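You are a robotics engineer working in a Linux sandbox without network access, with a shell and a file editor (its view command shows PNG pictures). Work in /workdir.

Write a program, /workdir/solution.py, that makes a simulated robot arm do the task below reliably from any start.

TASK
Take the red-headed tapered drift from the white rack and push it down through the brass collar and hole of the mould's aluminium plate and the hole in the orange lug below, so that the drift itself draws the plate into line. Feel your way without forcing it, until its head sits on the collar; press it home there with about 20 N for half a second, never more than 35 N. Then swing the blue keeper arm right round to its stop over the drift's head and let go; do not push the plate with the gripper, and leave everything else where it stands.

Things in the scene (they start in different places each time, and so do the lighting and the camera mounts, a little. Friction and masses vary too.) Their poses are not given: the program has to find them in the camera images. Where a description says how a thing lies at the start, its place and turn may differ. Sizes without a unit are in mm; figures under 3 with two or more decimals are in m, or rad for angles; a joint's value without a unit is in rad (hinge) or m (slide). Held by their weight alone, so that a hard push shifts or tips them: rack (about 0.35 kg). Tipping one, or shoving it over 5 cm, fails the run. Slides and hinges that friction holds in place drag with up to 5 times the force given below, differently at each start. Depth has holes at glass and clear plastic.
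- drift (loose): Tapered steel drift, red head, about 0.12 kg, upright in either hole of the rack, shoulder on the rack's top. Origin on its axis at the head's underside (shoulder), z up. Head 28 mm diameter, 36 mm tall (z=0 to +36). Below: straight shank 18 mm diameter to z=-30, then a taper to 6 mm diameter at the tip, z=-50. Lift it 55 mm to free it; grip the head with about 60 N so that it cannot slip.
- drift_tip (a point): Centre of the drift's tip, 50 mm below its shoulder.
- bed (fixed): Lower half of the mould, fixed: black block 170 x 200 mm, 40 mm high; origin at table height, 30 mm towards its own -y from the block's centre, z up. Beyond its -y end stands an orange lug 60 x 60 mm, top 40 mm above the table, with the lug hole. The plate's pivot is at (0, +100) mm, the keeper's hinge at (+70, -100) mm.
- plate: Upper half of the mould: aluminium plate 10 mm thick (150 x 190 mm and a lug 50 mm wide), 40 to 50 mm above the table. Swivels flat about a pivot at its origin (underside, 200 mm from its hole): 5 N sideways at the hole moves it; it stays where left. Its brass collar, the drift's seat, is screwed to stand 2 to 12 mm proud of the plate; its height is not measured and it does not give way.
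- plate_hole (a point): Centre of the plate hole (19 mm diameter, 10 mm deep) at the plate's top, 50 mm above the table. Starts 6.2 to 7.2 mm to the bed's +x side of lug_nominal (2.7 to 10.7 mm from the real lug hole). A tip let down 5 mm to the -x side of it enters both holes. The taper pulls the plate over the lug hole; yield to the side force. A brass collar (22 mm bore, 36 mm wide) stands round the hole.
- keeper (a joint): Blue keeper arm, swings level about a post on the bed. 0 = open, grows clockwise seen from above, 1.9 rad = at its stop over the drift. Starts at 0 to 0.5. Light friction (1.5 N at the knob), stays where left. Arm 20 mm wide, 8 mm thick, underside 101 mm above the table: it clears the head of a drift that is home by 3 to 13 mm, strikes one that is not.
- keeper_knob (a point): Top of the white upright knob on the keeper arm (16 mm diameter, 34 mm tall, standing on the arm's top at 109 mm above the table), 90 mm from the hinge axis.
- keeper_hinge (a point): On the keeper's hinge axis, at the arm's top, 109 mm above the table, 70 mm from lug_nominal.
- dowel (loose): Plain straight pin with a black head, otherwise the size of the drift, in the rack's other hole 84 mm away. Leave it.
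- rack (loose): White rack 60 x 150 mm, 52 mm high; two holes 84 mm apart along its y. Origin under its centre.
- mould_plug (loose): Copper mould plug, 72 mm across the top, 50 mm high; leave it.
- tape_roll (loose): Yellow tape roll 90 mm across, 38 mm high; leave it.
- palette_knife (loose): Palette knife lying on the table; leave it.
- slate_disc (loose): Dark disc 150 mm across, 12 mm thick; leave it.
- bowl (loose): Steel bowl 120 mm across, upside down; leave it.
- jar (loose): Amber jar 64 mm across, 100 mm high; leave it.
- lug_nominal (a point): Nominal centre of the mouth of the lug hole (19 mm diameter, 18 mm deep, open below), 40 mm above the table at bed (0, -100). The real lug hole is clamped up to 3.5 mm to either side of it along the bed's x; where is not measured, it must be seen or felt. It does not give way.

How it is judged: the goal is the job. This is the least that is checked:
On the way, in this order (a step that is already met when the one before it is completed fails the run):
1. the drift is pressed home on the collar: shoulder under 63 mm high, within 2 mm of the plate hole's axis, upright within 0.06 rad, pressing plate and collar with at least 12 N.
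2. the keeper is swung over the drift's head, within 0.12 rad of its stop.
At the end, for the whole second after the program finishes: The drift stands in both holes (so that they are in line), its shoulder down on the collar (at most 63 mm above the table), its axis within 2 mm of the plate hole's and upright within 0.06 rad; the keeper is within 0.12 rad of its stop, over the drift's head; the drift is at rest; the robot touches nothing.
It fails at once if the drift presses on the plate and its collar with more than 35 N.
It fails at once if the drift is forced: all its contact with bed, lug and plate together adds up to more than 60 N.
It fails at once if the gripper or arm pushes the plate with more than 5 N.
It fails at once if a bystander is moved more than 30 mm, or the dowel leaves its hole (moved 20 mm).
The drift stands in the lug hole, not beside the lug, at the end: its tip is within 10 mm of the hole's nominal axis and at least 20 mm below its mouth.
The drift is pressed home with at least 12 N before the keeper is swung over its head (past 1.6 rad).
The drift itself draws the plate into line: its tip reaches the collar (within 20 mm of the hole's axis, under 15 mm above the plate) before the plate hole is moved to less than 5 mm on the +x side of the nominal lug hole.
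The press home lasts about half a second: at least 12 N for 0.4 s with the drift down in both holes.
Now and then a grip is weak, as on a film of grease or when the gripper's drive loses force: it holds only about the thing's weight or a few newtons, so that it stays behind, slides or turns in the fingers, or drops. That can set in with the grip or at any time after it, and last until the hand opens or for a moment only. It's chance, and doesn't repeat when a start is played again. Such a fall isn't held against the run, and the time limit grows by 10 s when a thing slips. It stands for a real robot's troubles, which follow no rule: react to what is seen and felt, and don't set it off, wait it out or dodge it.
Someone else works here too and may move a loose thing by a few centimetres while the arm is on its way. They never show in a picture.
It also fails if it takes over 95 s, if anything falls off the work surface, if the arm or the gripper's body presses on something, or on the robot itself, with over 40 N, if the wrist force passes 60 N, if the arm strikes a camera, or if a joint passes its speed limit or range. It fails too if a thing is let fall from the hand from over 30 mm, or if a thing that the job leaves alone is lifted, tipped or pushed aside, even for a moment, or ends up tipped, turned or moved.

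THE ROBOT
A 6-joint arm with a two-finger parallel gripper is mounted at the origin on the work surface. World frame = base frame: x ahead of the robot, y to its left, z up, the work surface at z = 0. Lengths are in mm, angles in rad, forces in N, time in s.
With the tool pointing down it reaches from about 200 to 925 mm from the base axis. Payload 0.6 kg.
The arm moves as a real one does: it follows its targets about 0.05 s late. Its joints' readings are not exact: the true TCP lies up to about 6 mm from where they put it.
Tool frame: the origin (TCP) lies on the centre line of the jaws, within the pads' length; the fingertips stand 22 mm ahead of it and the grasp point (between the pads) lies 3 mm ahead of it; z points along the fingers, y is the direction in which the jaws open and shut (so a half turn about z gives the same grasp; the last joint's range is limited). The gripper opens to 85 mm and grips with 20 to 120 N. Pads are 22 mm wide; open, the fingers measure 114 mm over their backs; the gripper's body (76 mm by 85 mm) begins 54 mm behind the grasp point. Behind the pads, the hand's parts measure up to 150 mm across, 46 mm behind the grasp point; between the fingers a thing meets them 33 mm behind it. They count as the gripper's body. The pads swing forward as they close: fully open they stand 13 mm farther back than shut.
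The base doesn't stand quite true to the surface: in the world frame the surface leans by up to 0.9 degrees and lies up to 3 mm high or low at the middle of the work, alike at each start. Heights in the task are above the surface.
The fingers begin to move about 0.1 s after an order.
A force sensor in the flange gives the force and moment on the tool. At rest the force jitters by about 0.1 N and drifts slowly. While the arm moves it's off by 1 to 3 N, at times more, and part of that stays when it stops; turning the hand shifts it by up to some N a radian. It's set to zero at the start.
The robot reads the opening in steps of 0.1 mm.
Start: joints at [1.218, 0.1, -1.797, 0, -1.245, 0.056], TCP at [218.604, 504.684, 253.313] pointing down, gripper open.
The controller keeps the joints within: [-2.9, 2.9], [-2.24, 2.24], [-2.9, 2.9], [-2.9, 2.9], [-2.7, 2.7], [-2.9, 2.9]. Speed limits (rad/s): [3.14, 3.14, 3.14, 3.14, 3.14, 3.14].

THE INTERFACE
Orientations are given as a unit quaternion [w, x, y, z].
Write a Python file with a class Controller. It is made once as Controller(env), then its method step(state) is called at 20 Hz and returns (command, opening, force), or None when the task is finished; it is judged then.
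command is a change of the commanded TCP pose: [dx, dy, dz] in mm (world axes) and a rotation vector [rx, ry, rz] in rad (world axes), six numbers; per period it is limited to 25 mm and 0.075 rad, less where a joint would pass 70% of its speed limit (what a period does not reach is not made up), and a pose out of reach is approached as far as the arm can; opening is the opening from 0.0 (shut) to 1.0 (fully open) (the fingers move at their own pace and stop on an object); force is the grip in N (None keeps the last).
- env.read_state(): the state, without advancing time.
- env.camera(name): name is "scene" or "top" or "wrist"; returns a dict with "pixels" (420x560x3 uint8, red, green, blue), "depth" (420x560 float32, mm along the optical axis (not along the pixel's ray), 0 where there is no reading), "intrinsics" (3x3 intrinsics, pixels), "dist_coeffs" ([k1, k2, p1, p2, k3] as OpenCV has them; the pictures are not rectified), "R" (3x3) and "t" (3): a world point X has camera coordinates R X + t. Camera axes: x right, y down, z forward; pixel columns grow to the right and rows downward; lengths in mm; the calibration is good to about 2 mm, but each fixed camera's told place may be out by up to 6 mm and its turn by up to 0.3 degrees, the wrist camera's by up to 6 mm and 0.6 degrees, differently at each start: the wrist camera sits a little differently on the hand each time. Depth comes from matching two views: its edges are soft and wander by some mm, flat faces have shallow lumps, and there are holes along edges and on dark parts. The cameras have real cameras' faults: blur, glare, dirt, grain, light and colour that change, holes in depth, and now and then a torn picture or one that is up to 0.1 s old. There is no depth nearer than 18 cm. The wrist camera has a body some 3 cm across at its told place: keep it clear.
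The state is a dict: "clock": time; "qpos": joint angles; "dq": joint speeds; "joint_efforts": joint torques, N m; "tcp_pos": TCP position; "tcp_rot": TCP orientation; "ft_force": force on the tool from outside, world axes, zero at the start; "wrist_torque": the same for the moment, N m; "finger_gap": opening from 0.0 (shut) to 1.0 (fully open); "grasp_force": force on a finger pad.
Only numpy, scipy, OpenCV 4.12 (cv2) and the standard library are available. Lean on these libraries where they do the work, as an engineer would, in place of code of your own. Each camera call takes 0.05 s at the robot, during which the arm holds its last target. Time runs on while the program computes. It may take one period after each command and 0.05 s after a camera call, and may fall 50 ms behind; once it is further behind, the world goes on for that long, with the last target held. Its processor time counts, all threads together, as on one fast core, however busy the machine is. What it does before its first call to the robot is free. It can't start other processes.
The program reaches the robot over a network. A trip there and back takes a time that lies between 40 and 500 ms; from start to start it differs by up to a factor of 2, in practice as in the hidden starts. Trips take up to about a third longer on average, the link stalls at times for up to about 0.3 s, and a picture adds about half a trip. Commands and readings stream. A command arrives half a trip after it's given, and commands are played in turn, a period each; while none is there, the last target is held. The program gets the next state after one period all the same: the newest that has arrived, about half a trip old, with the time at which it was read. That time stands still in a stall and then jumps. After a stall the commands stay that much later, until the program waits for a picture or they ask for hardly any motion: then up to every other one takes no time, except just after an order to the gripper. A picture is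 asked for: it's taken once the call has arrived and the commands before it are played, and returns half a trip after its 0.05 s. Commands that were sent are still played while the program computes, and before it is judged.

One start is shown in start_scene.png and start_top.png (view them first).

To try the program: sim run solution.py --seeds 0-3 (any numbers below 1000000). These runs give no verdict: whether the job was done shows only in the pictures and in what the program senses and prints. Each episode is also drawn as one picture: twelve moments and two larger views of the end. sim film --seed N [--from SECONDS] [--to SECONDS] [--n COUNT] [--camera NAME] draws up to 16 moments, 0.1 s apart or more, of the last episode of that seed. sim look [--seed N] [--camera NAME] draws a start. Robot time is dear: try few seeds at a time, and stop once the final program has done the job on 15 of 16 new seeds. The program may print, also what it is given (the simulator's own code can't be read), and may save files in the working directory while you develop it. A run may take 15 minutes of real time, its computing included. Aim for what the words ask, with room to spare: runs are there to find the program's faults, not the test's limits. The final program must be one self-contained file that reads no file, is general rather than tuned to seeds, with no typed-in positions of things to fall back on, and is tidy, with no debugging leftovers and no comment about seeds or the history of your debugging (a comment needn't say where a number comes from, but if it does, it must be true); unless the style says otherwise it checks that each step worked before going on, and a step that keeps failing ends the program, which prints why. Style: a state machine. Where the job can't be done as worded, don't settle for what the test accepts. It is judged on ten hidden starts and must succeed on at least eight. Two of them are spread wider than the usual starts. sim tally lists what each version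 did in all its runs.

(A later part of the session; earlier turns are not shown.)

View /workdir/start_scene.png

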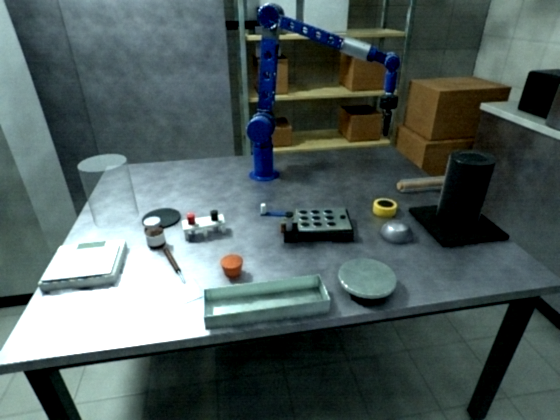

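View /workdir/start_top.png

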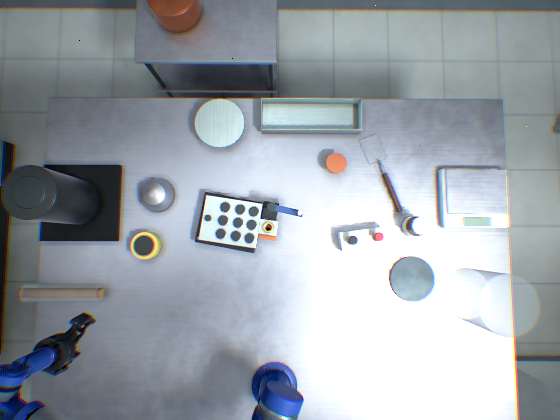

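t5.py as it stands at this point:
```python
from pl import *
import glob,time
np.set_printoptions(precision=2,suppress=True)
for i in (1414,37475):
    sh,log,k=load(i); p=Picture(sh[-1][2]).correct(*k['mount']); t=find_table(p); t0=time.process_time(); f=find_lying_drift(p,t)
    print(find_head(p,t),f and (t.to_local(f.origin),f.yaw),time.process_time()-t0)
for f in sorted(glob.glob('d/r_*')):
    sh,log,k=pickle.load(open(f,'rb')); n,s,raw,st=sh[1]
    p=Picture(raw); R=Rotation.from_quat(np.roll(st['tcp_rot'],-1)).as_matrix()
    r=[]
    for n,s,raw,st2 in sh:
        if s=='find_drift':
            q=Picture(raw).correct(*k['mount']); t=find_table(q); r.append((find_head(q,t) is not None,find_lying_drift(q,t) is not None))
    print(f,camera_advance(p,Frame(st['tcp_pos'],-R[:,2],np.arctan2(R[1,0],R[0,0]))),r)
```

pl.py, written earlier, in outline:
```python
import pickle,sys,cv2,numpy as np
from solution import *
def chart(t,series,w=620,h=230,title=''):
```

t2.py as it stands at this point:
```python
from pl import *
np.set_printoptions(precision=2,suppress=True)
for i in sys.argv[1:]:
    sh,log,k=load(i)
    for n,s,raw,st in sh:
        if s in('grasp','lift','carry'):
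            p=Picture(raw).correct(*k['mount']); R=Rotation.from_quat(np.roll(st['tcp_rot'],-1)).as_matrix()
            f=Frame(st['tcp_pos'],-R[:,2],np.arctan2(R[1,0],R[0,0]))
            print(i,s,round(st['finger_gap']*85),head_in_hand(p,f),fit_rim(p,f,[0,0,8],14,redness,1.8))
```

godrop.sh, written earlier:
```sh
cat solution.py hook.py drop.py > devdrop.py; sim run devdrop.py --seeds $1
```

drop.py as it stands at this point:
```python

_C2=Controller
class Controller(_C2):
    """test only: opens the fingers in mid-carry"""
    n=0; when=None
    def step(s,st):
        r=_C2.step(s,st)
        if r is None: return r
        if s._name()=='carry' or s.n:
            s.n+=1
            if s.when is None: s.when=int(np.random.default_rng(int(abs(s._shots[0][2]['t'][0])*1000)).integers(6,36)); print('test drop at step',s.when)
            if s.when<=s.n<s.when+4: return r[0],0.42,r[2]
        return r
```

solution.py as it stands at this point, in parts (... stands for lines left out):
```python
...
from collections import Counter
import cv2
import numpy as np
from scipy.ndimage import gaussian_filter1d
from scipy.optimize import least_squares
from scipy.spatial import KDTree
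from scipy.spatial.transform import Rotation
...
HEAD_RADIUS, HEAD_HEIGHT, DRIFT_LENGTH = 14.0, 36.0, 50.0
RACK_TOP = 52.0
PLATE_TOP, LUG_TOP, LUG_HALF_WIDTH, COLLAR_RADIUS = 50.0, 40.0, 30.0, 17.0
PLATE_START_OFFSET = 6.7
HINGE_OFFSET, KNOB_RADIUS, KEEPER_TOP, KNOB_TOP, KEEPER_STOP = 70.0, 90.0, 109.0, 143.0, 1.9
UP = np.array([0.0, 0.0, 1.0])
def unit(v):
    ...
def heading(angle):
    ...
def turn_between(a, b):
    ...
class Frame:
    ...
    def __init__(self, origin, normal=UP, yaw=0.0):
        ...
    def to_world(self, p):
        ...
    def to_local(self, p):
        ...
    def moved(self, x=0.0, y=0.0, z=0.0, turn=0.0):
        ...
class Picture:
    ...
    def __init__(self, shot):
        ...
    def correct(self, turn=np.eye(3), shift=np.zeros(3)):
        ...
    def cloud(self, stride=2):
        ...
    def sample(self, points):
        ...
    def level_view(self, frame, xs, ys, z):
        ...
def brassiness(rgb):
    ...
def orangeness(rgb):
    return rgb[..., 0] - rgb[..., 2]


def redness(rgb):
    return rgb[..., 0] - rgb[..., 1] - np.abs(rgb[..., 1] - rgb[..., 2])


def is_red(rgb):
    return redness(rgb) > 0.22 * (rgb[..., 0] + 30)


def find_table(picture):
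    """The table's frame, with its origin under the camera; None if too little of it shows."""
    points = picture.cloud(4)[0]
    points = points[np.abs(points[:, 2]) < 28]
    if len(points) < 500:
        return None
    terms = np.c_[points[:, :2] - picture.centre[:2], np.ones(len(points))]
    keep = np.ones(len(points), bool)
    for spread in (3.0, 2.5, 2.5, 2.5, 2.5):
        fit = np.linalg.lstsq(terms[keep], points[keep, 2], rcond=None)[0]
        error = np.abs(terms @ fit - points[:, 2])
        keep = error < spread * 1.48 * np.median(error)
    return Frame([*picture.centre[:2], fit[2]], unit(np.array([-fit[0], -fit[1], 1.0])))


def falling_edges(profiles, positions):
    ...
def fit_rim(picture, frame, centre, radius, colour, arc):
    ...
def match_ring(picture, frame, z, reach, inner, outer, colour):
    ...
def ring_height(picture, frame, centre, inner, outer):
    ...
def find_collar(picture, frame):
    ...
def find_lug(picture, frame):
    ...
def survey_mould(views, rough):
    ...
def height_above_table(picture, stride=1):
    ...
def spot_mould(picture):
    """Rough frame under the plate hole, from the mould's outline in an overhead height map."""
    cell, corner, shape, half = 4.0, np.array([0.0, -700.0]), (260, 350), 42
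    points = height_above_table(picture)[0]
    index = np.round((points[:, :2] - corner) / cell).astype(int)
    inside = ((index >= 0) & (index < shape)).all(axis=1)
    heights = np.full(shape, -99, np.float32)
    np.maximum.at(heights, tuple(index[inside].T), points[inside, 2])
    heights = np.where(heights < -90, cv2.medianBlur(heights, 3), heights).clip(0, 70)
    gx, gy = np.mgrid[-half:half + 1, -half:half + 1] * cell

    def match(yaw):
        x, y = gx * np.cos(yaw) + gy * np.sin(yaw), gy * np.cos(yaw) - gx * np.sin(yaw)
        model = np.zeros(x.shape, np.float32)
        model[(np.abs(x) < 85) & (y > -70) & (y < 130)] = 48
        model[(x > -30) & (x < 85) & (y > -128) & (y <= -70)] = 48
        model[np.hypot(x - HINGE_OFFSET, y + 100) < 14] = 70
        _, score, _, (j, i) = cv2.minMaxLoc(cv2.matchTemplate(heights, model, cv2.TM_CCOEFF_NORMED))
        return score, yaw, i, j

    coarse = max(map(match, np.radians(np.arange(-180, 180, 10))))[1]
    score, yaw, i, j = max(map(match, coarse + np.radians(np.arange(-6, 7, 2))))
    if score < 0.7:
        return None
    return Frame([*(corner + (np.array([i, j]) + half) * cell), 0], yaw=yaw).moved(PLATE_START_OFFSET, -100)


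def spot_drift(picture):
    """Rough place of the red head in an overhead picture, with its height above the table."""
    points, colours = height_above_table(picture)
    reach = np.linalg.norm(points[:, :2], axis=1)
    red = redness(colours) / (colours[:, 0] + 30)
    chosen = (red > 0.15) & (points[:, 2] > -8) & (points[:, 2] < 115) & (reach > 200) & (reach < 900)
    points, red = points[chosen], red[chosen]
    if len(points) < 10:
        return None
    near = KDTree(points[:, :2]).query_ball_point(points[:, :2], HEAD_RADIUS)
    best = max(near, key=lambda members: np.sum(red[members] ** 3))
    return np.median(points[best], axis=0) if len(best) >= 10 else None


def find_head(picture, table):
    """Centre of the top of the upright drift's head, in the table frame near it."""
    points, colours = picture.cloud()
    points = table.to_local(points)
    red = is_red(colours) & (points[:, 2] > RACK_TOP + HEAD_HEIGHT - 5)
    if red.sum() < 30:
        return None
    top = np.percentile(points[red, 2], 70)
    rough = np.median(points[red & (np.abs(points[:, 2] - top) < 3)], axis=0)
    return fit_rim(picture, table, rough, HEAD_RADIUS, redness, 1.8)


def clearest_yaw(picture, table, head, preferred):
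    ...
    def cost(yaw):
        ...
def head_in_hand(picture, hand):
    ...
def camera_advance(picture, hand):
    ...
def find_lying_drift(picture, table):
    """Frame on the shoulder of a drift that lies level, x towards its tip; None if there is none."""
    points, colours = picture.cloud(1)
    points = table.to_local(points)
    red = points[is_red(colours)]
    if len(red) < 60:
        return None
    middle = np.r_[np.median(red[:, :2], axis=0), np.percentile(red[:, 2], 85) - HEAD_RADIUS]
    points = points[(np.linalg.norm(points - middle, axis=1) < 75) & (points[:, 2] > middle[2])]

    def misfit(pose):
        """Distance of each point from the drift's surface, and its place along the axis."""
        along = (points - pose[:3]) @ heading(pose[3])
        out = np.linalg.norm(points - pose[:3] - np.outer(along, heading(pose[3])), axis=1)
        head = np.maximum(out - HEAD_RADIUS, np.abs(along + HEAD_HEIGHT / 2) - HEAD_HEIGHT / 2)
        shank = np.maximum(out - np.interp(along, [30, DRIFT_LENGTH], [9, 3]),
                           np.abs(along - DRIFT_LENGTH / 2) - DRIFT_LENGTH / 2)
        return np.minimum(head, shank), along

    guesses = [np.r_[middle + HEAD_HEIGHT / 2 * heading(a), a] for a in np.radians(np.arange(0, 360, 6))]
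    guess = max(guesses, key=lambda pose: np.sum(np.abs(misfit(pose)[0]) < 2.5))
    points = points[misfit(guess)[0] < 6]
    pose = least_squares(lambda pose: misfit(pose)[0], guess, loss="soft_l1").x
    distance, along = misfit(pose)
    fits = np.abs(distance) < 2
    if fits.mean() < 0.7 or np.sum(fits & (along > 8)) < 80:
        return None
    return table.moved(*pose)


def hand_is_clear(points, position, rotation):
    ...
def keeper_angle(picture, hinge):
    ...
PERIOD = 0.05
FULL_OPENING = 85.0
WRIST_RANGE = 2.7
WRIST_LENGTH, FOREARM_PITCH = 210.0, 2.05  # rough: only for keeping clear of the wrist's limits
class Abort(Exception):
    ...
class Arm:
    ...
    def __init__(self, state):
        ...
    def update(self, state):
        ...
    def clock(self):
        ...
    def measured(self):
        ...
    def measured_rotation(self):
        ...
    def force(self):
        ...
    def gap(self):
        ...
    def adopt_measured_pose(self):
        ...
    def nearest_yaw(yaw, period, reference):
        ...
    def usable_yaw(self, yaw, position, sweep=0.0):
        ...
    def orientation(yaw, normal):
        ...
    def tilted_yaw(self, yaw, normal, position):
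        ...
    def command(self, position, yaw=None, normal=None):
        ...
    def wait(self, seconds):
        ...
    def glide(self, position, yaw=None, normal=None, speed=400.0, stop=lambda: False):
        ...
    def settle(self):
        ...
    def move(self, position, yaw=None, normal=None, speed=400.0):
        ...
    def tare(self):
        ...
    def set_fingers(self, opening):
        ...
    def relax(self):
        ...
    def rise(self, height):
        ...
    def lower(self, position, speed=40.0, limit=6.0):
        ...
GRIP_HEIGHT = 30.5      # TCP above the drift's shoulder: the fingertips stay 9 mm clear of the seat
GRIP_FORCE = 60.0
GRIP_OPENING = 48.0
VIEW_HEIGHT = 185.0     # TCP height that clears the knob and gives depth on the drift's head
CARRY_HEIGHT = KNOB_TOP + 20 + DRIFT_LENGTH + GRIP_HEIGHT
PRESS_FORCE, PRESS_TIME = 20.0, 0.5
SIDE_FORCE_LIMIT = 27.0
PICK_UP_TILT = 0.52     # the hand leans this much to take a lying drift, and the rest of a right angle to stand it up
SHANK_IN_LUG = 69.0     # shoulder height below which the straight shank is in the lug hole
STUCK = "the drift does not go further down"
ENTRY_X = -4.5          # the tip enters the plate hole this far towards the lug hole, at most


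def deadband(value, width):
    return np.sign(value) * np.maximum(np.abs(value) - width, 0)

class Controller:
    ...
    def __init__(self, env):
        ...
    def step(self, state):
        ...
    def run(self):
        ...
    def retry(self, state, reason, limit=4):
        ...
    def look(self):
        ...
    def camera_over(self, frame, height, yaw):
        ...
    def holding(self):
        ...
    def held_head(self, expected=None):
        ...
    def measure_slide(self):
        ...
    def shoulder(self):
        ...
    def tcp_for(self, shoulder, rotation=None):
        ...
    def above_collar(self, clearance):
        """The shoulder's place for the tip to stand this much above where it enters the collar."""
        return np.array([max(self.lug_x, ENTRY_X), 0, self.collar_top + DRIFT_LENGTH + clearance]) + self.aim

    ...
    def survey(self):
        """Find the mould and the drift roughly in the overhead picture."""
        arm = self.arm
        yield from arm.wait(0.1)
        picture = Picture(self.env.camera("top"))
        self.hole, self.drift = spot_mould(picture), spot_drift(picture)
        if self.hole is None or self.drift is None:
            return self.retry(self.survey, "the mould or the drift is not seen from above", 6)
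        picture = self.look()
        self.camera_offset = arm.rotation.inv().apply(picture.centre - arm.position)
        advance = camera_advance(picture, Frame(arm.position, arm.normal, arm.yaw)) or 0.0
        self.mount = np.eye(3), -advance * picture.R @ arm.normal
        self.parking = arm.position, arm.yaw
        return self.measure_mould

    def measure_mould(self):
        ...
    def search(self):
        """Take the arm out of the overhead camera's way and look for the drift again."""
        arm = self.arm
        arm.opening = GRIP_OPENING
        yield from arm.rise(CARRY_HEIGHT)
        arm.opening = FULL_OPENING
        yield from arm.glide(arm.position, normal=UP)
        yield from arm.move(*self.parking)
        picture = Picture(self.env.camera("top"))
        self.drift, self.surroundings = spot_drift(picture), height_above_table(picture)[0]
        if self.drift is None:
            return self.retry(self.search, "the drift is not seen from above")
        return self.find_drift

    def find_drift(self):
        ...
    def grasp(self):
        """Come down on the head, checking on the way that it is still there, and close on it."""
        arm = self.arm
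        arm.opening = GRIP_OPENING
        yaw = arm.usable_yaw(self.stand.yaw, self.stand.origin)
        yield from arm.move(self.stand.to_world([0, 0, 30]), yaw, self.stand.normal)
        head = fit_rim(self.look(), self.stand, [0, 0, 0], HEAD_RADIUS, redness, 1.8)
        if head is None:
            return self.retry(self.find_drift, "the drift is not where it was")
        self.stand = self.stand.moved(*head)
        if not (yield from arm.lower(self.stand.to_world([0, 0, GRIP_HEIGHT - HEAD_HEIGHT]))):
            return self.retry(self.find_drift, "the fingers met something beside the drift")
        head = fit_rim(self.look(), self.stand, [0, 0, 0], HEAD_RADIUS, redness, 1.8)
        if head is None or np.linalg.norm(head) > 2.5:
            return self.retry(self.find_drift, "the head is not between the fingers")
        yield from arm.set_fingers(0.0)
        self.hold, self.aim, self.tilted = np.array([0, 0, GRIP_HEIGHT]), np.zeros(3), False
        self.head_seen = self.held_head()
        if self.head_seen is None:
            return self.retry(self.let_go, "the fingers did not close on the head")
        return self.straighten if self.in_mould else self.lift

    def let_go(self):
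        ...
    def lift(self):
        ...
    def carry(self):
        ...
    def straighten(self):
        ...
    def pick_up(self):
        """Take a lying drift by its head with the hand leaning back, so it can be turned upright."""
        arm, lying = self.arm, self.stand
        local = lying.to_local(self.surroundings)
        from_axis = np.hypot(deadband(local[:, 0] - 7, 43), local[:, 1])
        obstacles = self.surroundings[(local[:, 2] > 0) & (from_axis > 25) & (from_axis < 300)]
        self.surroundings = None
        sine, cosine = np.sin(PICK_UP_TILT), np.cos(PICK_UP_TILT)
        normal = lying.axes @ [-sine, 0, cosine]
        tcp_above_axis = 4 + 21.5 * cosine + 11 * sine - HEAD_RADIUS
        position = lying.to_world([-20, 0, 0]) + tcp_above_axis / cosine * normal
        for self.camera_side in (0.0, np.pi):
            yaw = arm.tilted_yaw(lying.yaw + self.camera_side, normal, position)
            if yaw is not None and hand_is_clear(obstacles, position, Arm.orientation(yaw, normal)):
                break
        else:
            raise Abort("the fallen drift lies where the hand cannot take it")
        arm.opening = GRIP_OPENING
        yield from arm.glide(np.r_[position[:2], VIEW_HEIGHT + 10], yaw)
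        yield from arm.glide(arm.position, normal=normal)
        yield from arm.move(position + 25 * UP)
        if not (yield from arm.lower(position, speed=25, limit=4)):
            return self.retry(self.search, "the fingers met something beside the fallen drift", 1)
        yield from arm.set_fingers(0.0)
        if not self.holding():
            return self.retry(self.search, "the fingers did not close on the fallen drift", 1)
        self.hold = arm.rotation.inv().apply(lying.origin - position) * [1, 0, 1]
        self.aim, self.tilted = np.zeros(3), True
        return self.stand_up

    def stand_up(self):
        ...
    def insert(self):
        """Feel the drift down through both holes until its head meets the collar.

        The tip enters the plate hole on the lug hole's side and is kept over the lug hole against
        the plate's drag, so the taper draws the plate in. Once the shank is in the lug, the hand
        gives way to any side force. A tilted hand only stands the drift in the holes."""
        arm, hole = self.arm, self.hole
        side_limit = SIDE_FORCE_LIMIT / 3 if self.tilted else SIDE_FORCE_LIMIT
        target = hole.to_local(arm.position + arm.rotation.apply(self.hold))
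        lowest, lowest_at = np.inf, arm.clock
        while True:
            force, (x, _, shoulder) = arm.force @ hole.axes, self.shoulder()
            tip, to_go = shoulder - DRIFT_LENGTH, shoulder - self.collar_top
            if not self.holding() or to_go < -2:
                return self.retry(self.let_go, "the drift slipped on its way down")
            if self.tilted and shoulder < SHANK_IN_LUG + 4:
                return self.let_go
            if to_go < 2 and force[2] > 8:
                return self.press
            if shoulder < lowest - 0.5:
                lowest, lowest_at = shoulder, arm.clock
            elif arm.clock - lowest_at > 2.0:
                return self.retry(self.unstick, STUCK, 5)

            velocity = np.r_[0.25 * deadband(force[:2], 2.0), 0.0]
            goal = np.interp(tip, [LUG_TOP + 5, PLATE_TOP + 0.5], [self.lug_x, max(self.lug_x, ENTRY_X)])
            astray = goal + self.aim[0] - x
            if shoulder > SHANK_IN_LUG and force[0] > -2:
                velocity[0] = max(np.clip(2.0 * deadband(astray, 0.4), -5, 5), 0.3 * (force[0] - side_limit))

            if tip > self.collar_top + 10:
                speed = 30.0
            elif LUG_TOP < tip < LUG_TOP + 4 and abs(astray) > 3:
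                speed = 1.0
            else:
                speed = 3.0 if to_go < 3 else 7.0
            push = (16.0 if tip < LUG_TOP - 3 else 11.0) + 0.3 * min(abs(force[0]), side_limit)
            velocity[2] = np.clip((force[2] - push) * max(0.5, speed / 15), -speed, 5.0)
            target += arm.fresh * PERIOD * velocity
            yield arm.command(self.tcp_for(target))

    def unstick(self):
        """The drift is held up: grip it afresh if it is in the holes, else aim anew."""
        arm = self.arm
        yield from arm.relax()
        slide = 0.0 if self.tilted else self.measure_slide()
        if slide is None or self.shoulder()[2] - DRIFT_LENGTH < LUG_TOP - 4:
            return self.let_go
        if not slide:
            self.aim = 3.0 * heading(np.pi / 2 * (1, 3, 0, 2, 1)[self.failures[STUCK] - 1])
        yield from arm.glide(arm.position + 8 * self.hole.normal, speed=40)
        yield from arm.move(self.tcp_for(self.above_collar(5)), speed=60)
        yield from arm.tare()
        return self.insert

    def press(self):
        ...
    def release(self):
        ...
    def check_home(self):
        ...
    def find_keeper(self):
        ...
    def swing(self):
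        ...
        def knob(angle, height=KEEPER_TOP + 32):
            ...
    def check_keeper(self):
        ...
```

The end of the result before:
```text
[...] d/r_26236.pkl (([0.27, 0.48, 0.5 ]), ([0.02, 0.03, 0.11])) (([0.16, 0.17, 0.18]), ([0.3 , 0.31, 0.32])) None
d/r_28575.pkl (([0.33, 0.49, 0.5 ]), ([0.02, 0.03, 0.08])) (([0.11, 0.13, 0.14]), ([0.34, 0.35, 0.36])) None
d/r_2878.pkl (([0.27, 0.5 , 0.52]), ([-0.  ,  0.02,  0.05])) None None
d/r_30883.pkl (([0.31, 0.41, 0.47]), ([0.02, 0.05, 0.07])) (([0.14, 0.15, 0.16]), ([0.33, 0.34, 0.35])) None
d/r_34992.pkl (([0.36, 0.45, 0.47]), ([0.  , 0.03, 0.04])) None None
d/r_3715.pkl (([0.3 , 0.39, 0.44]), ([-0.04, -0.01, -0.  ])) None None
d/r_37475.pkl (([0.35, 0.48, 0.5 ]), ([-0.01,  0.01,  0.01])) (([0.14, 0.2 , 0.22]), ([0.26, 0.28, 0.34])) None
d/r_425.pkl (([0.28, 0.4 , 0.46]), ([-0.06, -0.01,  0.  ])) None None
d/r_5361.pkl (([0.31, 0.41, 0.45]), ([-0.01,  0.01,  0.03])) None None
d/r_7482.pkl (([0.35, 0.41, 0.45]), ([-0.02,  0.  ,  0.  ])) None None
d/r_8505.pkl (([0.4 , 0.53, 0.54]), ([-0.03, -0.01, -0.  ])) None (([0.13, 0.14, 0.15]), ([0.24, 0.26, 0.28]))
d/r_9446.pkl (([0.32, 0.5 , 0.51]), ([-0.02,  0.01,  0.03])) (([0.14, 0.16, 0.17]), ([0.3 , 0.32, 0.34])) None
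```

```bash
cd /workdir; python3 - <<'E'
s=open('solution.py').read()
def rep(a,b):
    global s
    assert a in s,a
    s=s.replace(a,b,1)
def between(a,b,new):
    global s
    i=s.index(a); j=s.index(b,i); s=s[:i]+new+s[j:]
rep("rgb[..., 1] - np.abs(rgb[..., 1] - rgb[..., 2])","rgb[..., 1] - 2 * np.abs(rgb[..., 1] - rgb[..., 2])")
between("def is_red","def find_table",'''def reddest_spot(points, colours):
    """The red points of the head-sized spot that is most red; None if there are too few."""
    red = redness(colours) / (colours[:, 0] + 30)
    points, red = points[red > 0.12], red[red > 0.12]
    if len(points) < 10:
        return None
    spots = KDTree(points).query_ball_point(points[::len(points) // 300 + 1], 2 * HEAD_RADIUS)
    best = max(spots, key=lambda members: np.sum(red[members] ** 4))
    return points[best] if len(best) >= 10 else None


''')
between("    red = redness(colours) / (colours[:, 0] + 30)\n    chosen","def find_head",'''    on_table = (points[:, 2] > -8) & (points[:, 2] < 135) & (reach > 200) & (reach < 900)
    red = reddest_spot(points[on_table], colours[on_table])
    return None if red is None else np.median(red, axis=0)


''')
between("    red = is_red(colours) & (points","    return fit_rim(picture, table, rough",'''    high = points[:, 2] > RACK_TOP + HEAD_HEIGHT - 5
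    red = reddest_spot(points[high], colours[high])
    if red is None:
        return None
    top = np.percentile(red[:, 2], 70, method="nearest")
    rough = np.median(red[np.abs(red[:, 2] - top) < 3], axis=0)
''')
rep('''    red = points[is_red(colours)]
    if len(red) < 60:''','''    red = reddest_spot(points, colours)
    if red is None:''')
rep("    points = points[misfit(guess)[0] < 6]\n","    points = points[misfit(guess)[0] < 6]\n    if len(points) < 200:\n        return None\n")
open('solution.py','w').write(s)
E
python3 t5.py; python3 - <<'E'
from pl import *
import glob
np.set_printoptions(precision=1,suppress=True)
for f in sorted(glob.glob('d/r_*')):
    sh,log,k=pickle.load(open(f,'rb'))
    print([spot_drift(Picture(x[2])) for x in sh if x[0]=='top'])
for f in sorted(glob.glob('d/p0*')): print(spot_drift(Picture(pickle.load(open(f,'rb'))['top'])))
E
python3 t2.py 28575 2878 | grep -v "None None"
```

```text
None (array([-19.  , -85.8 ,  13.75]), np.float64(4.385239768498155)) 0.224892992
None None 0.2831215760000001
d/r_13448.pkl 0.6000000000002643 []
d/r_1414.pkl 4.350000000000307 [(True, False), (False, True)]
d/r_26236.pkl 0.30000000000026006 []
d/r_28575.pkl 3.0000000000002984 [(True, False)]
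d/r_2878.pkl 0.15000000000024727 [(True, False)]
d/r_30883.pkl -2.999999999999787 [(True, False), (True, False)]
d/r_34992.pkl 1.65000000000029 [(True, False), (True, False)]
d/r_3715.pkl 2.40000000000029 [(True, False)]
d/r_37475.pkl 0.7500000000002558 [(True, False), (False, False)]
d/r_425.pkl None [(True, False), (True, False), (True, False)]
d/r_5361.pkl -2.8499999999997954 [(True, False), (True, False), (True, False)]
d/r_7482.pkl 2.850000000000307 [(True, False)]
d/r_8505.pkl 1.8000000000002814 [(True, False)]
d/r_9446.pkl -2.6999999999997826 [(True, False), (True, False)]
[array([ 482.8, -208.7,   81.3])]
[array([ 457.7, -250.8,   81.5]), array([505.3, -99.7,  22.6])]
[array([ 581.3, -297.6,   83. ])]
[array([ 495.9, -307.3,   84.9])]
[array([ 441.7, -339.4,   83.2])]
[array([ 475.3, -215.8,   79.1])]
[array([ 404.1, -179.8,   83.3]), array([ 404.1, -180.8,   79.9])]
[array([ 437.2, -266.1,   83.8])]
[array([ 496.1, -252.5,   81.9]), array([624.9, 120.8,  45.2])]
[array([ 466.1, -298.5,   81.5])]
[array([ 406.2, -297.9,   82.9])]
[array([638.6, 534.6,  13.5])]
[array([ 427.8, -225.5,   83.3])]
[array([ 550.1, -227.2,   81.3]), array([ 550.4, -229. ,   78. ])]
[615.5 536.4   5.8]
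[ 537.5 -288.2   80.3]
[ 496.4 -162.1   79.6]
[ 463.3 -185.6   83.3]
[ 530.5 -413.2   84. ]
[ 591.3 -148.4   86.3]
[ 437.5 -224.2   81.3]
[ 482.8 -209.1   82.7]
28575 grasp 48 6.199999999999875 [ 0.87 -0.28  8.  ]
28575 grasp 26 5.799999999999869 [ 0.76 -0.13  8.  ]
28575 grasp 26 5.799999999999869 [ 0.76 -0.12  8.  ]
28575 lift 26 5.399999999999878 [ 0.88 -0.21  8.  ]
28575 carry 26 5.799999999999869 [ 0.76 -0.27  8.  ]
2878 grasp 48 -29.400000000000002 None
2878 grasp 48 6.799999999999869 [ 0.42 -0.25  8.  ]
2878 grasp 26 6.399999999999871 [ 0.34 -0.66  8.  ]
2878 grasp 26 6.599999999999866 [ 0.63 -0.71  8.  ]
2878 lift 26 5.999999999999872 [ 0.88 -0.59  8.  ]
2878 carry 26 5.999999999999872 [ 0.84 -0.68  8.  ]
```

```bash
cd /workdir; python3 - <<'E'
s=open('solution.py').read()
def rep(a,b):
    global s
    assert a in s,a
    s=s.replace(a,b,1)
rep('''def spot_drift(picture):
    """Rough place of the red head in an overhead picture, with its height above the table."""
''','''def spot_drift(picture, lowest):
    """Rough place of the red head in an overhead picture, at least `lowest` above the table."""
    picture.rgb = cv2.GaussianBlur(picture.rgb, (0, 0), 1.5)  # evens out colour fringes at dark edges
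''')
rep("(points[:, 2] > -8) & (points[:, 2] < 135)","(points[:, 2] > lowest) & (points[:, 2] < 135)")
rep("spot_mould(picture), spot_drift(picture)","spot_mould(picture), spot_drift(picture, RACK_TOP)")
rep("= spot_drift(picture), height","= spot_drift(picture, 5), height")
open('solution.py','w').write(s)
E
python3 - <<'E'
from pl import *
import glob
np.set_printoptions(precision=1,suppress=True)
T=[x[2] for f in sorted(glob.glob('d/r_*')) for x in pickle.load(open(f,'rb'))[0] if x[0]=='top']+[pickle.load(open(f,'rb'))['top'] for f in sorted(glob.glob('d/p0*'))]
for t in T:
    p=Picture(t); d=spot_drift(p,5); P,C=height_above_table(p); r=redness(C)/(C[:,0]+30); ok=(P[:,2]>5)&(P[:,2]<135)&(np.hypot(P[:,0],P[:,1])<900)&(r>.12)
    near=np.linalg.norm(P-d,axis=1)<35 if d is not None else ok&False
    print(d,spot_drift(Picture(t),52),'n',(ok&near).sum(),'score %.2f others %.2f'%((r[ok&near]**4).sum(),(r[ok&~near]**4).sum()))
E
python3 - <<'E'
s=open('/workdir/drop.py').read().replace("integers(6,36)","integers(18,30)"); open('/workdir/drop.py','w').write(s)
E
bash godrop.sh 23-26 | grep -v drawn
```

```text
[ 482.9 -208.7   79.8] [ 482.9 -208.7   79.8] n 80 score 2.38 others 0.14
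[ 460.6 -251.4   81.4] [ 460.6 -251.4   81.4] n 57 score 1.04 others 0.05
[505.3 -99.7  22.9] None n 81 score 0.80 others 0.05
[ 580.9 -298.4   81.5] [ 580.9 -298.4   81.5] n 73 score 1.66 others 0.16
[ 493.8 -309.    84.7] [ 493.8 -309.    84.7] n 82 score 2.50 others 0.23
[ 441.8 -340.6   83.1] [ 441.8 -340.6   83.1] n 74 score 1.88 others 0.07
[ 476.6 -217.7   78.6] [ 476.6 -217.7   78.6] n 68 score 1.30 others 0.07
[ 404.  -180.4   79.3] [ 404.  -181.    78.4] n 78 score 1.14 others 0.11
[ 406.4 -180.5   77.5] [ 406.4 -180.5   77.5] n 65 score 0.99 others 0.12
[ 437.2 -264.6   82.7] [ 437.2 -264.6   82.7] n 56 score 0.53 others 0.07
[ 496.1 -253.8   81.2] [ 496.1 -253.8   81.2] n 71 score 1.55 others 0.23
[ 707.9 -184.8   38.5] [627.9 158.5  72.9] n 76 score 0.09 others 0.17
[ 466.1 -298.2   81.5] [ 466.1 -298.2   81.7] n 59 score 0.45 others 0.11
[ 408.8 -296.8   82.2] [ 408.8 -296.8   82.2] n 49 score 0.11 others 0.06
[ 397.4 -274.4   82.1] [ 397.4 -274.4   82.1] n 61 score 0.56 others 0.20
[ 427.7 -226.    81. ] [ 427.7 -226.    81. ] n 75 score 1.27 others 0.30
[ 550.1 -228.8   80.1] [ 550.1 -228.8   80.1] n 73 score 1.98 others 0.12
[ 550.4 -229.7   76.9] [ 550.4 -229.7   76.9] n 73 score 2.03 others 0.12
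[ 550.1 -259.6   81.5] [ 550.4 -259.6   81.7] n 81 score 1.99 others 0.41
[ 537.5 -291.8   79.1] [ 537.5 -291.8   79.1] n 98 score 1.99 others 0.07
[ 495.9 -164.8   77.6] [ 495.9 -164.8   77.6] n 76 score 1.80 others 0.10
[ 463.4 -187.9   82.6] [ 463.3 -187.2   82.7] n 70 score 1.55 others 0.06
[ 530.  -413.6   84.1] [ 530.  -413.6   84.1] n 67 score 1.56 others 0.17
[ 591.9 -147.    84.9] [ 591.9 -147.    84.9] n 77 score 1.81 others 0.21
[ 436.  -226.1   79.7] [ 436.  -226.1   79.7] n 74 score 1.54 others 0.08
[ 482.8 -209.1   81.9] [ 482.8 -209.1   81.9] n 79 score 2.40 others 0.11
seed 23: ran (38.96 s, 0.63 s of it while the program computed)
  peaks (forces smoothed over 0.04 s; joint_speed as a share of its limit): {'wrist_N': 4.3, 'joint_speed': 0.43}
  printed:
    test drop at step 23
    18.1 s: the drift fell from the hand; going to 'search'.
    23.9 s: the drift is seen neither upright nor lying; going to 'search'.
    30.4 s: the drift is seen neither upright nor lying; going to 'search'.
    Gave up in state 'find_drift': the drift is seen neither upright nor lying.
    survey@0.0 measure_mould@0.1 find_drift@8.4 grasp@10.9 lift@14.9 carry@16.4 search@18.1 find_drift@21.1 search@23.9 find_drift@27.6 search@30.4 find_drift@34.2 end@36.9
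    id 1414 collar 53.6 lug -6.5
seed 24: ran (79.19 s, 0.34 s of it while the program computed)
  peaks (forces smoothed over 0.04 s; joint_speed as a share of its limit): {'wrist_N': 19.63, 'joint_speed': 0.48}
  printed:
    test drop at step 19
    17.7 s: the drift fell from the hand; going to 'search'.
    head [-1.58 -0.64  0.36]
    keeper 1.8805199285622576
    Done: the drift is home and the keeper is at its stop.
    survey@0.0 measure_mould@0.1 find_drift@8.2 grasp@10.9 lift@14.7 carry@16.4 search@17.7 find_drift@21.6 pick_up@24.4 stand_up@31.5 insert@39.1 let_go@48.5 find_drift@50.0 grasp@53.2 insert@57.2 press@58.2 release@59.4 check_home@60.3 find_keeper@62.2 swing@62.5 check_keeper@76.2 end@77.7
    id 17876 collar 57.1 lug -9.8
seed 25: ran (25.51 s, 0.46 s of it while the program computed)
  peaks (forces smoothed over 0.04 s; joint_speed as a share of its limit): {'wrist_N': 4.06, 'joint_speed': 0.43}
  printed:
    test drop at step 23
    17.9 s: the drift fell from the hand; going to 'search'.
    Gave up in state 'pick_up': the fallen drift lies where the hand cannot take it.
    survey@0.0 measure_mould@0.1 find_drift@8.2 grasp@10.9 lift@14.8 carry@16.4 search@17.9 find_drift@21.1 end@23.9
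    id 2325 collar 61.4 lug -8.0
seed 26: ran (70.38 s, 0.39 s of it while the program computed)
  peaks (forces smoothed over 0.04 s; joint_speed as a share of its limit): {'wrist_N': 10.25, 'joint_speed': 0.43}
  printed:
    test drop at step 26
    18.5 s: the drift fell from the hand; going to 'search'.
    42.6 s: the drift does not go further down; going to 'unstick'.
    47.7 s: the drift does not go further down; going to 'unstick'.
    53.2 s: the drift does not go further down; going to 'unstick'.
    57.5 s: the drift does not go further down; going to 'unstick'.
    63.6 s: the drift does not go further down; going to 'unstick'.
    Gave up in state 'insert': the drift does not go further down.
    survey@0.0 measure_mould@0.1 find_drift@8.2 grasp@10.8 lift@14.9 carry@16.7 search@18.5 find_drift@21.7 pick_up@25.4 stand_up@32.0 insert@39.0 unstick@42.6 insert@44.1 unstick@47.7 insert@49.3 unstick@53.2 insert@54.6 unstick@57.5 insert@59.3 unstick@63.6 insert@65.2 end@68.9
    id 902 collar 55.3 lug -4.0
4 run
```

```bash
cd /workdir; python3 - <<'E'
from pl import *
ims=[]
for i in (1414,2325,902,17876):
    sh=load(i)[0]; j=[n for n,x in enumerate(sh) if x[1]=='search'][0]
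    ims.append(np.vstack([sh[j][2]['pixels'][...,::-1],sh[j+1][2]['pixels'][...,::-1]]))
cv2.imwrite('z.png',np.hstack(ims))
E
python3 pl.py insert,unstick 902 17876; sim film --seed 26 --from 29 --to 43 --n 12 --camera wrist;  sim film --seed 24 --from 29 --to 52 --n 12 --camera wrist
```

View /workdir/z.png

View /workdir/m.png

```text
picture: /workdir/pics/part_0_26.png
picture: /workdir/pics/part_1_24.png
```

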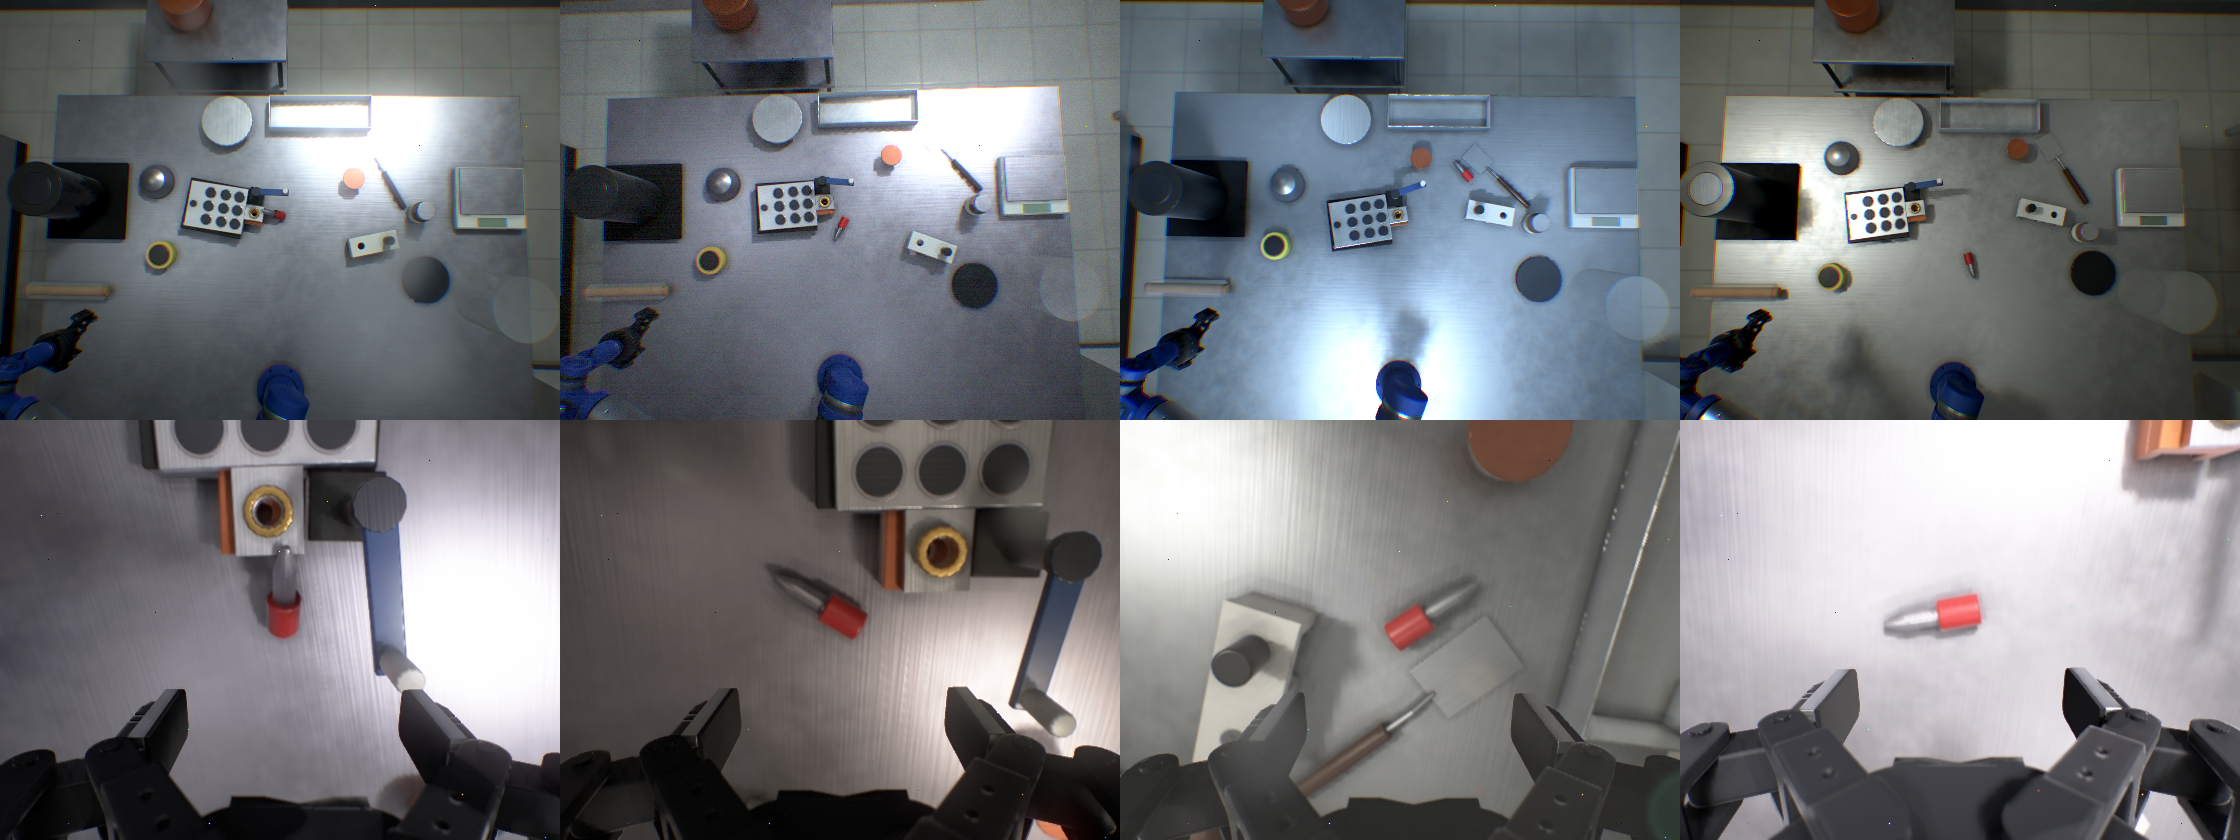

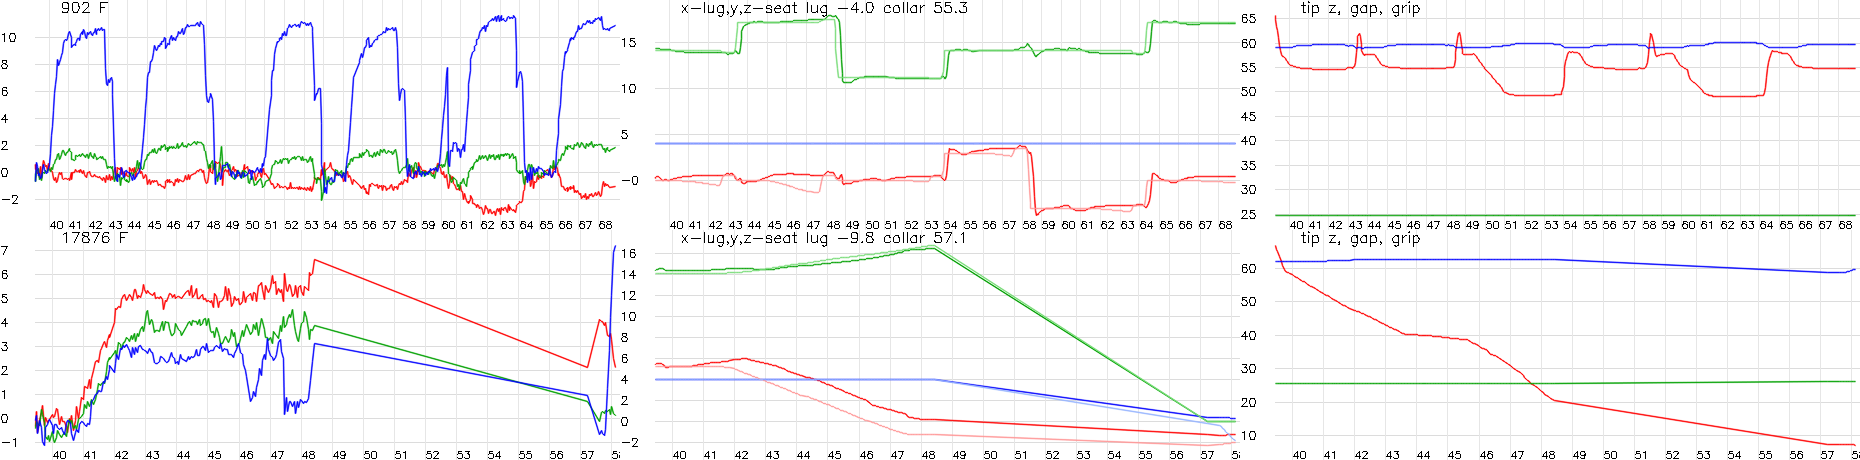

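View /workdir/pics/part_0_26.png

View /workdir/pics/part_1_24.png

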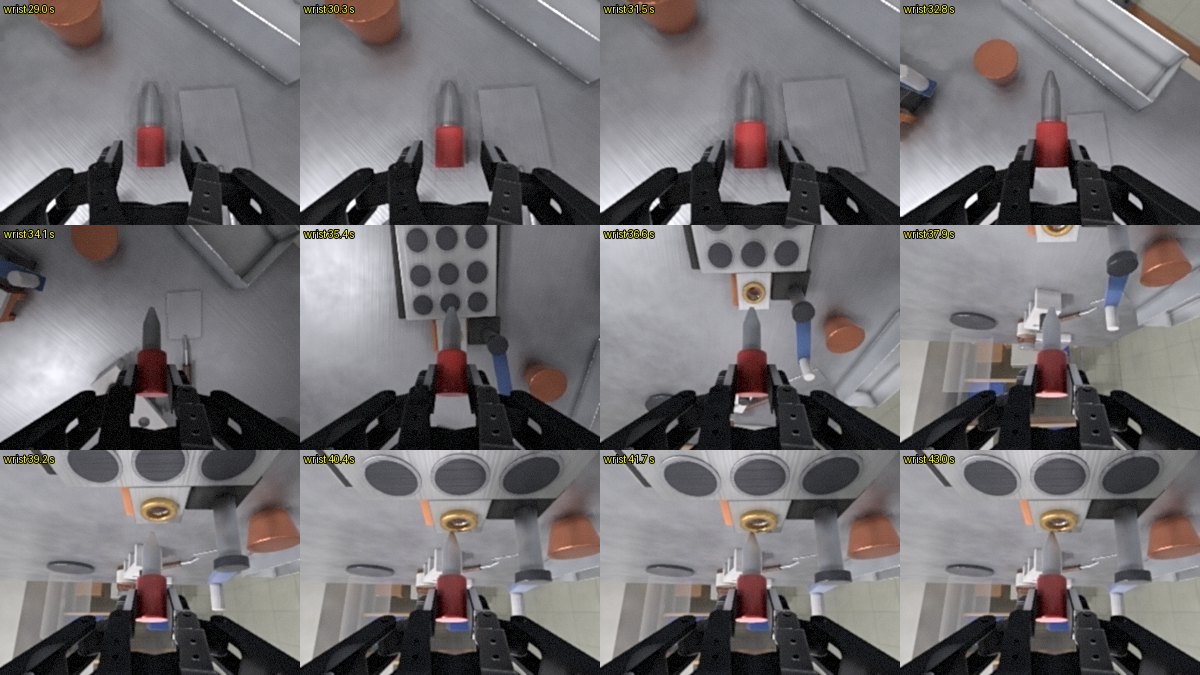

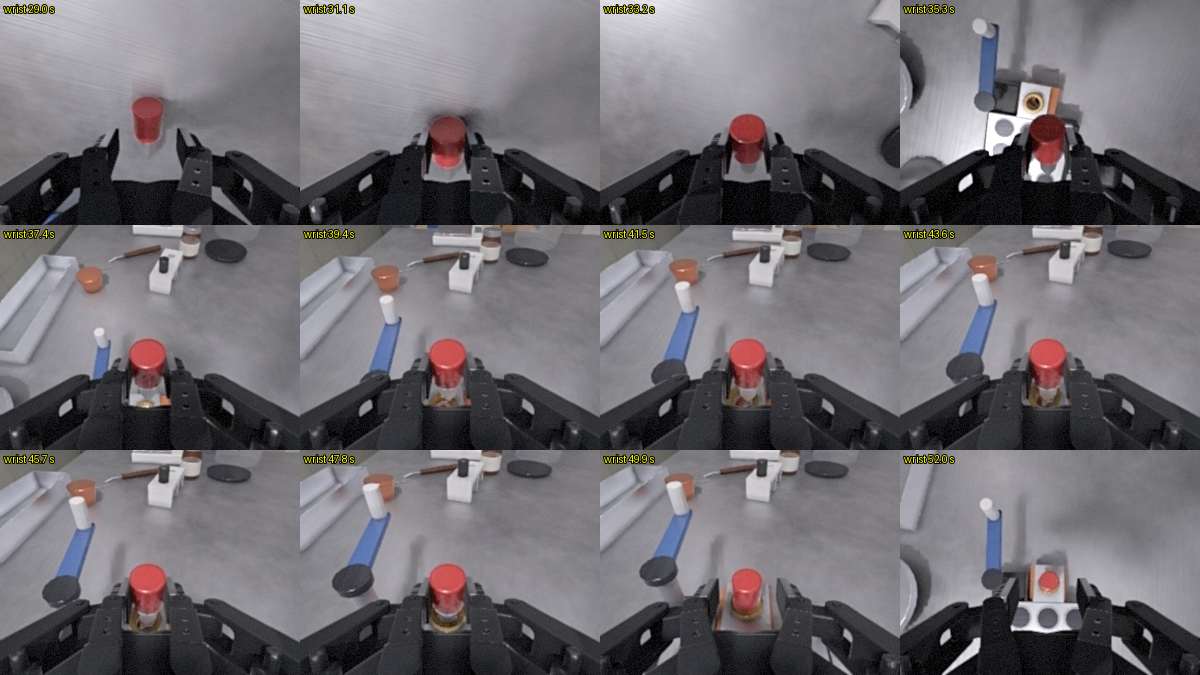

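```bash
cd /workdir; python3 - <<'E'
s=open('solution.py').read()
def rep(a,b):
    global s
    assert a in s,a
    s=s.replace(a,b,1)
rep("self.aim = 3.0 * heading(np.pi / 2 * (1, 3, 0, 2, 1)[self.failures[STUCK] - 1])","self.aim = AIMS[self.failures[STUCK] - 1]")
rep("self.retry(self.unstick, STUCK, 5)","self.retry(self.unstick, STUCK, len(AIMS))")
rep("elif arm.clock - lowest_at > 2.0:","elif arm.clock - lowest_at > (0.9 if tip > LUG_TOP - 2 and force[2] > 7 else 2.5):")
rep("SIDE_FORCE_LIMIT / 3 if","SIDE_FORCE_LIMIT / 2 if")
rep("0.3 * (force[0] - side_limit)","0.4 * (force[0] - side_limit)")
rep("goal + self.aim[0] - x","goal - x")
rep("np.array([max(self.lug_x, ENTRY_X), 0, self.collar_top + DRIFT_LENGTH + clearance]) + self.aim","np.array([max(self.lug_x, ENTRY_X), self.aim, self.collar_top + DRIFT_LENGTH + clearance])")
rep("GRIP_HEIGHT]), np.zeros(3), False","GRIP_HEIGHT]), 0.0, False")
rep("self.aim, self.tilted = np.zeros(3), True","self.aim, self.tilted = 0.0, True")
rep('STUCK = "the','AIMS = (-5.0, 5.0, -10.0, 10.0, 0.0)  # where along the bed\'s y to try if the tip misses the holes\nSTUCK = "the')
rep("speed=25, limit=4)","speed=25, limit=5)")
rep("tcp_above_axis = 4 +","tcp_above_axis = 3.5 +")
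rep("points[red > 0.12], red[red > 0.12]","points[red > 0.08], red[red > 0.08]")
open('solution.py','w').write(s)
E
python3 - <<'E'
from pl import *
import glob,solution
np.set_printoptions(precision=1,suppress=True)
for f in sorted(glob.glob('d/p0*')):
    o=pickle.load(open(f,'rb')); print(spot_drift(Picture(o['top']),52),spot_drift(Picture(o['scene']),52),spot_drift(Picture(o['scene']),5))
src=open('solution.py').read().replace("    if score < 0.7:","    print(round(score,2),end=' ')\n    if score < 0.7:"); g={}; exec(src,g)
for f in sorted(glob.glob('d/r_*')):
    g['spot_mould'](Picture(pickle.load(open(f,'rb'))[0][0][2]))
sh=load(5361)[0]; cv2.imwrite('z.png',np.hstack([sh[0][2]['pixels'],[x for x in sh if x[1]=='find_drift'][0][2]['pixels'],load(425)[0][0][2]['pixels']])[...,::-1])
E
python3 t5.py
```

View /workdir/z.png

```text
[ 550.1 -259.1   80.6] [ 553.5 -256.8   66.3] [ 553.4 -254.7   62.7]
[ 537.2 -291.8   78.9] [ 551.5 -293.5   75.2] [ 552.  -294.6   72.1]
[ 496.2 -164.9   77.3] [ 503.5 -160.3   73.5] [ 503.5 -160.3   73.5]
[ 463.3 -187.5   81. ] [ 465.  -189.4   65.1] [ 464.3 -187.9   62. ]
[ 530.2 -413.7   83.4] [ 539.4 -419.1   69.3] [ 539.3 -419.    69.1]
[ 592.2 -147.    84. ] [ 603.8 -154.1   74. ] [ 603.8 -154.1   74. ]
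[ 436.  -226.5   76.5] [ 443.  -235.7   70.4] [ 444.5 -233.8   67.9]
[ 482.8 -209.9   81. ] [ 487.  -205.6   65.1] [ 486.4 -207.    66.1]
0.92 0.92 0.86 0.92 0.88 0.92 0.91 0.91 0.91 0.91 0.9 0.92 0.93 0.91 0.85 0.9 0.91 None None 0.24283810000000006
[-10.37 -28.99  90.1 ] None 0.22510452800000014
d/r_13448.pkl 0.6000000000002643 []
d/r_1414.pkl 4.350000000000307 [(True, False), (False, False), (False, False), (False, False), (False, False), (False, False), (False, False), (False, False), (False, False), (False, False)]
d/r_17876.pkl None [(True, False), (False, True), (True, False)]
d/r_2325.pkl -0.29999999999974847 [(True, False), (False, True)]
d/r_26236.pkl 0.30000000000026006 []
d/r_28575.pkl 3.0000000000002984 [(True, False)]
d/r_2878.pkl 0.15000000000024727 [(True, False)]
d/r_30883.pkl -2.999999999999787 [(True, False), (True, False)]
d/r_34992.pkl 1.65000000000029 [(True, False), (True, False)]
d/r_3715.pkl 2.40000000000029 [(True, False)]
d/r_37475.pkl 0.7500000000002558 [(True, False), (True, False)]
d/r_425.pkl None [(True, False), (True, False), (True, False)]
d/r_5361.pkl -2.8499999999997954 [(True, False), (True, False), (True, False)]
d/r_7482.pkl 2.850000000000307 [(True, False)]
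d/r_8505.pkl 1.8000000000002814 [(True, False)]
d/r_902.pkl 0.6000000000002643 [(True, False), (False, True)]
d/r_9446.pkl -2.6999999999997826 [(True, False), (True, False)]
```

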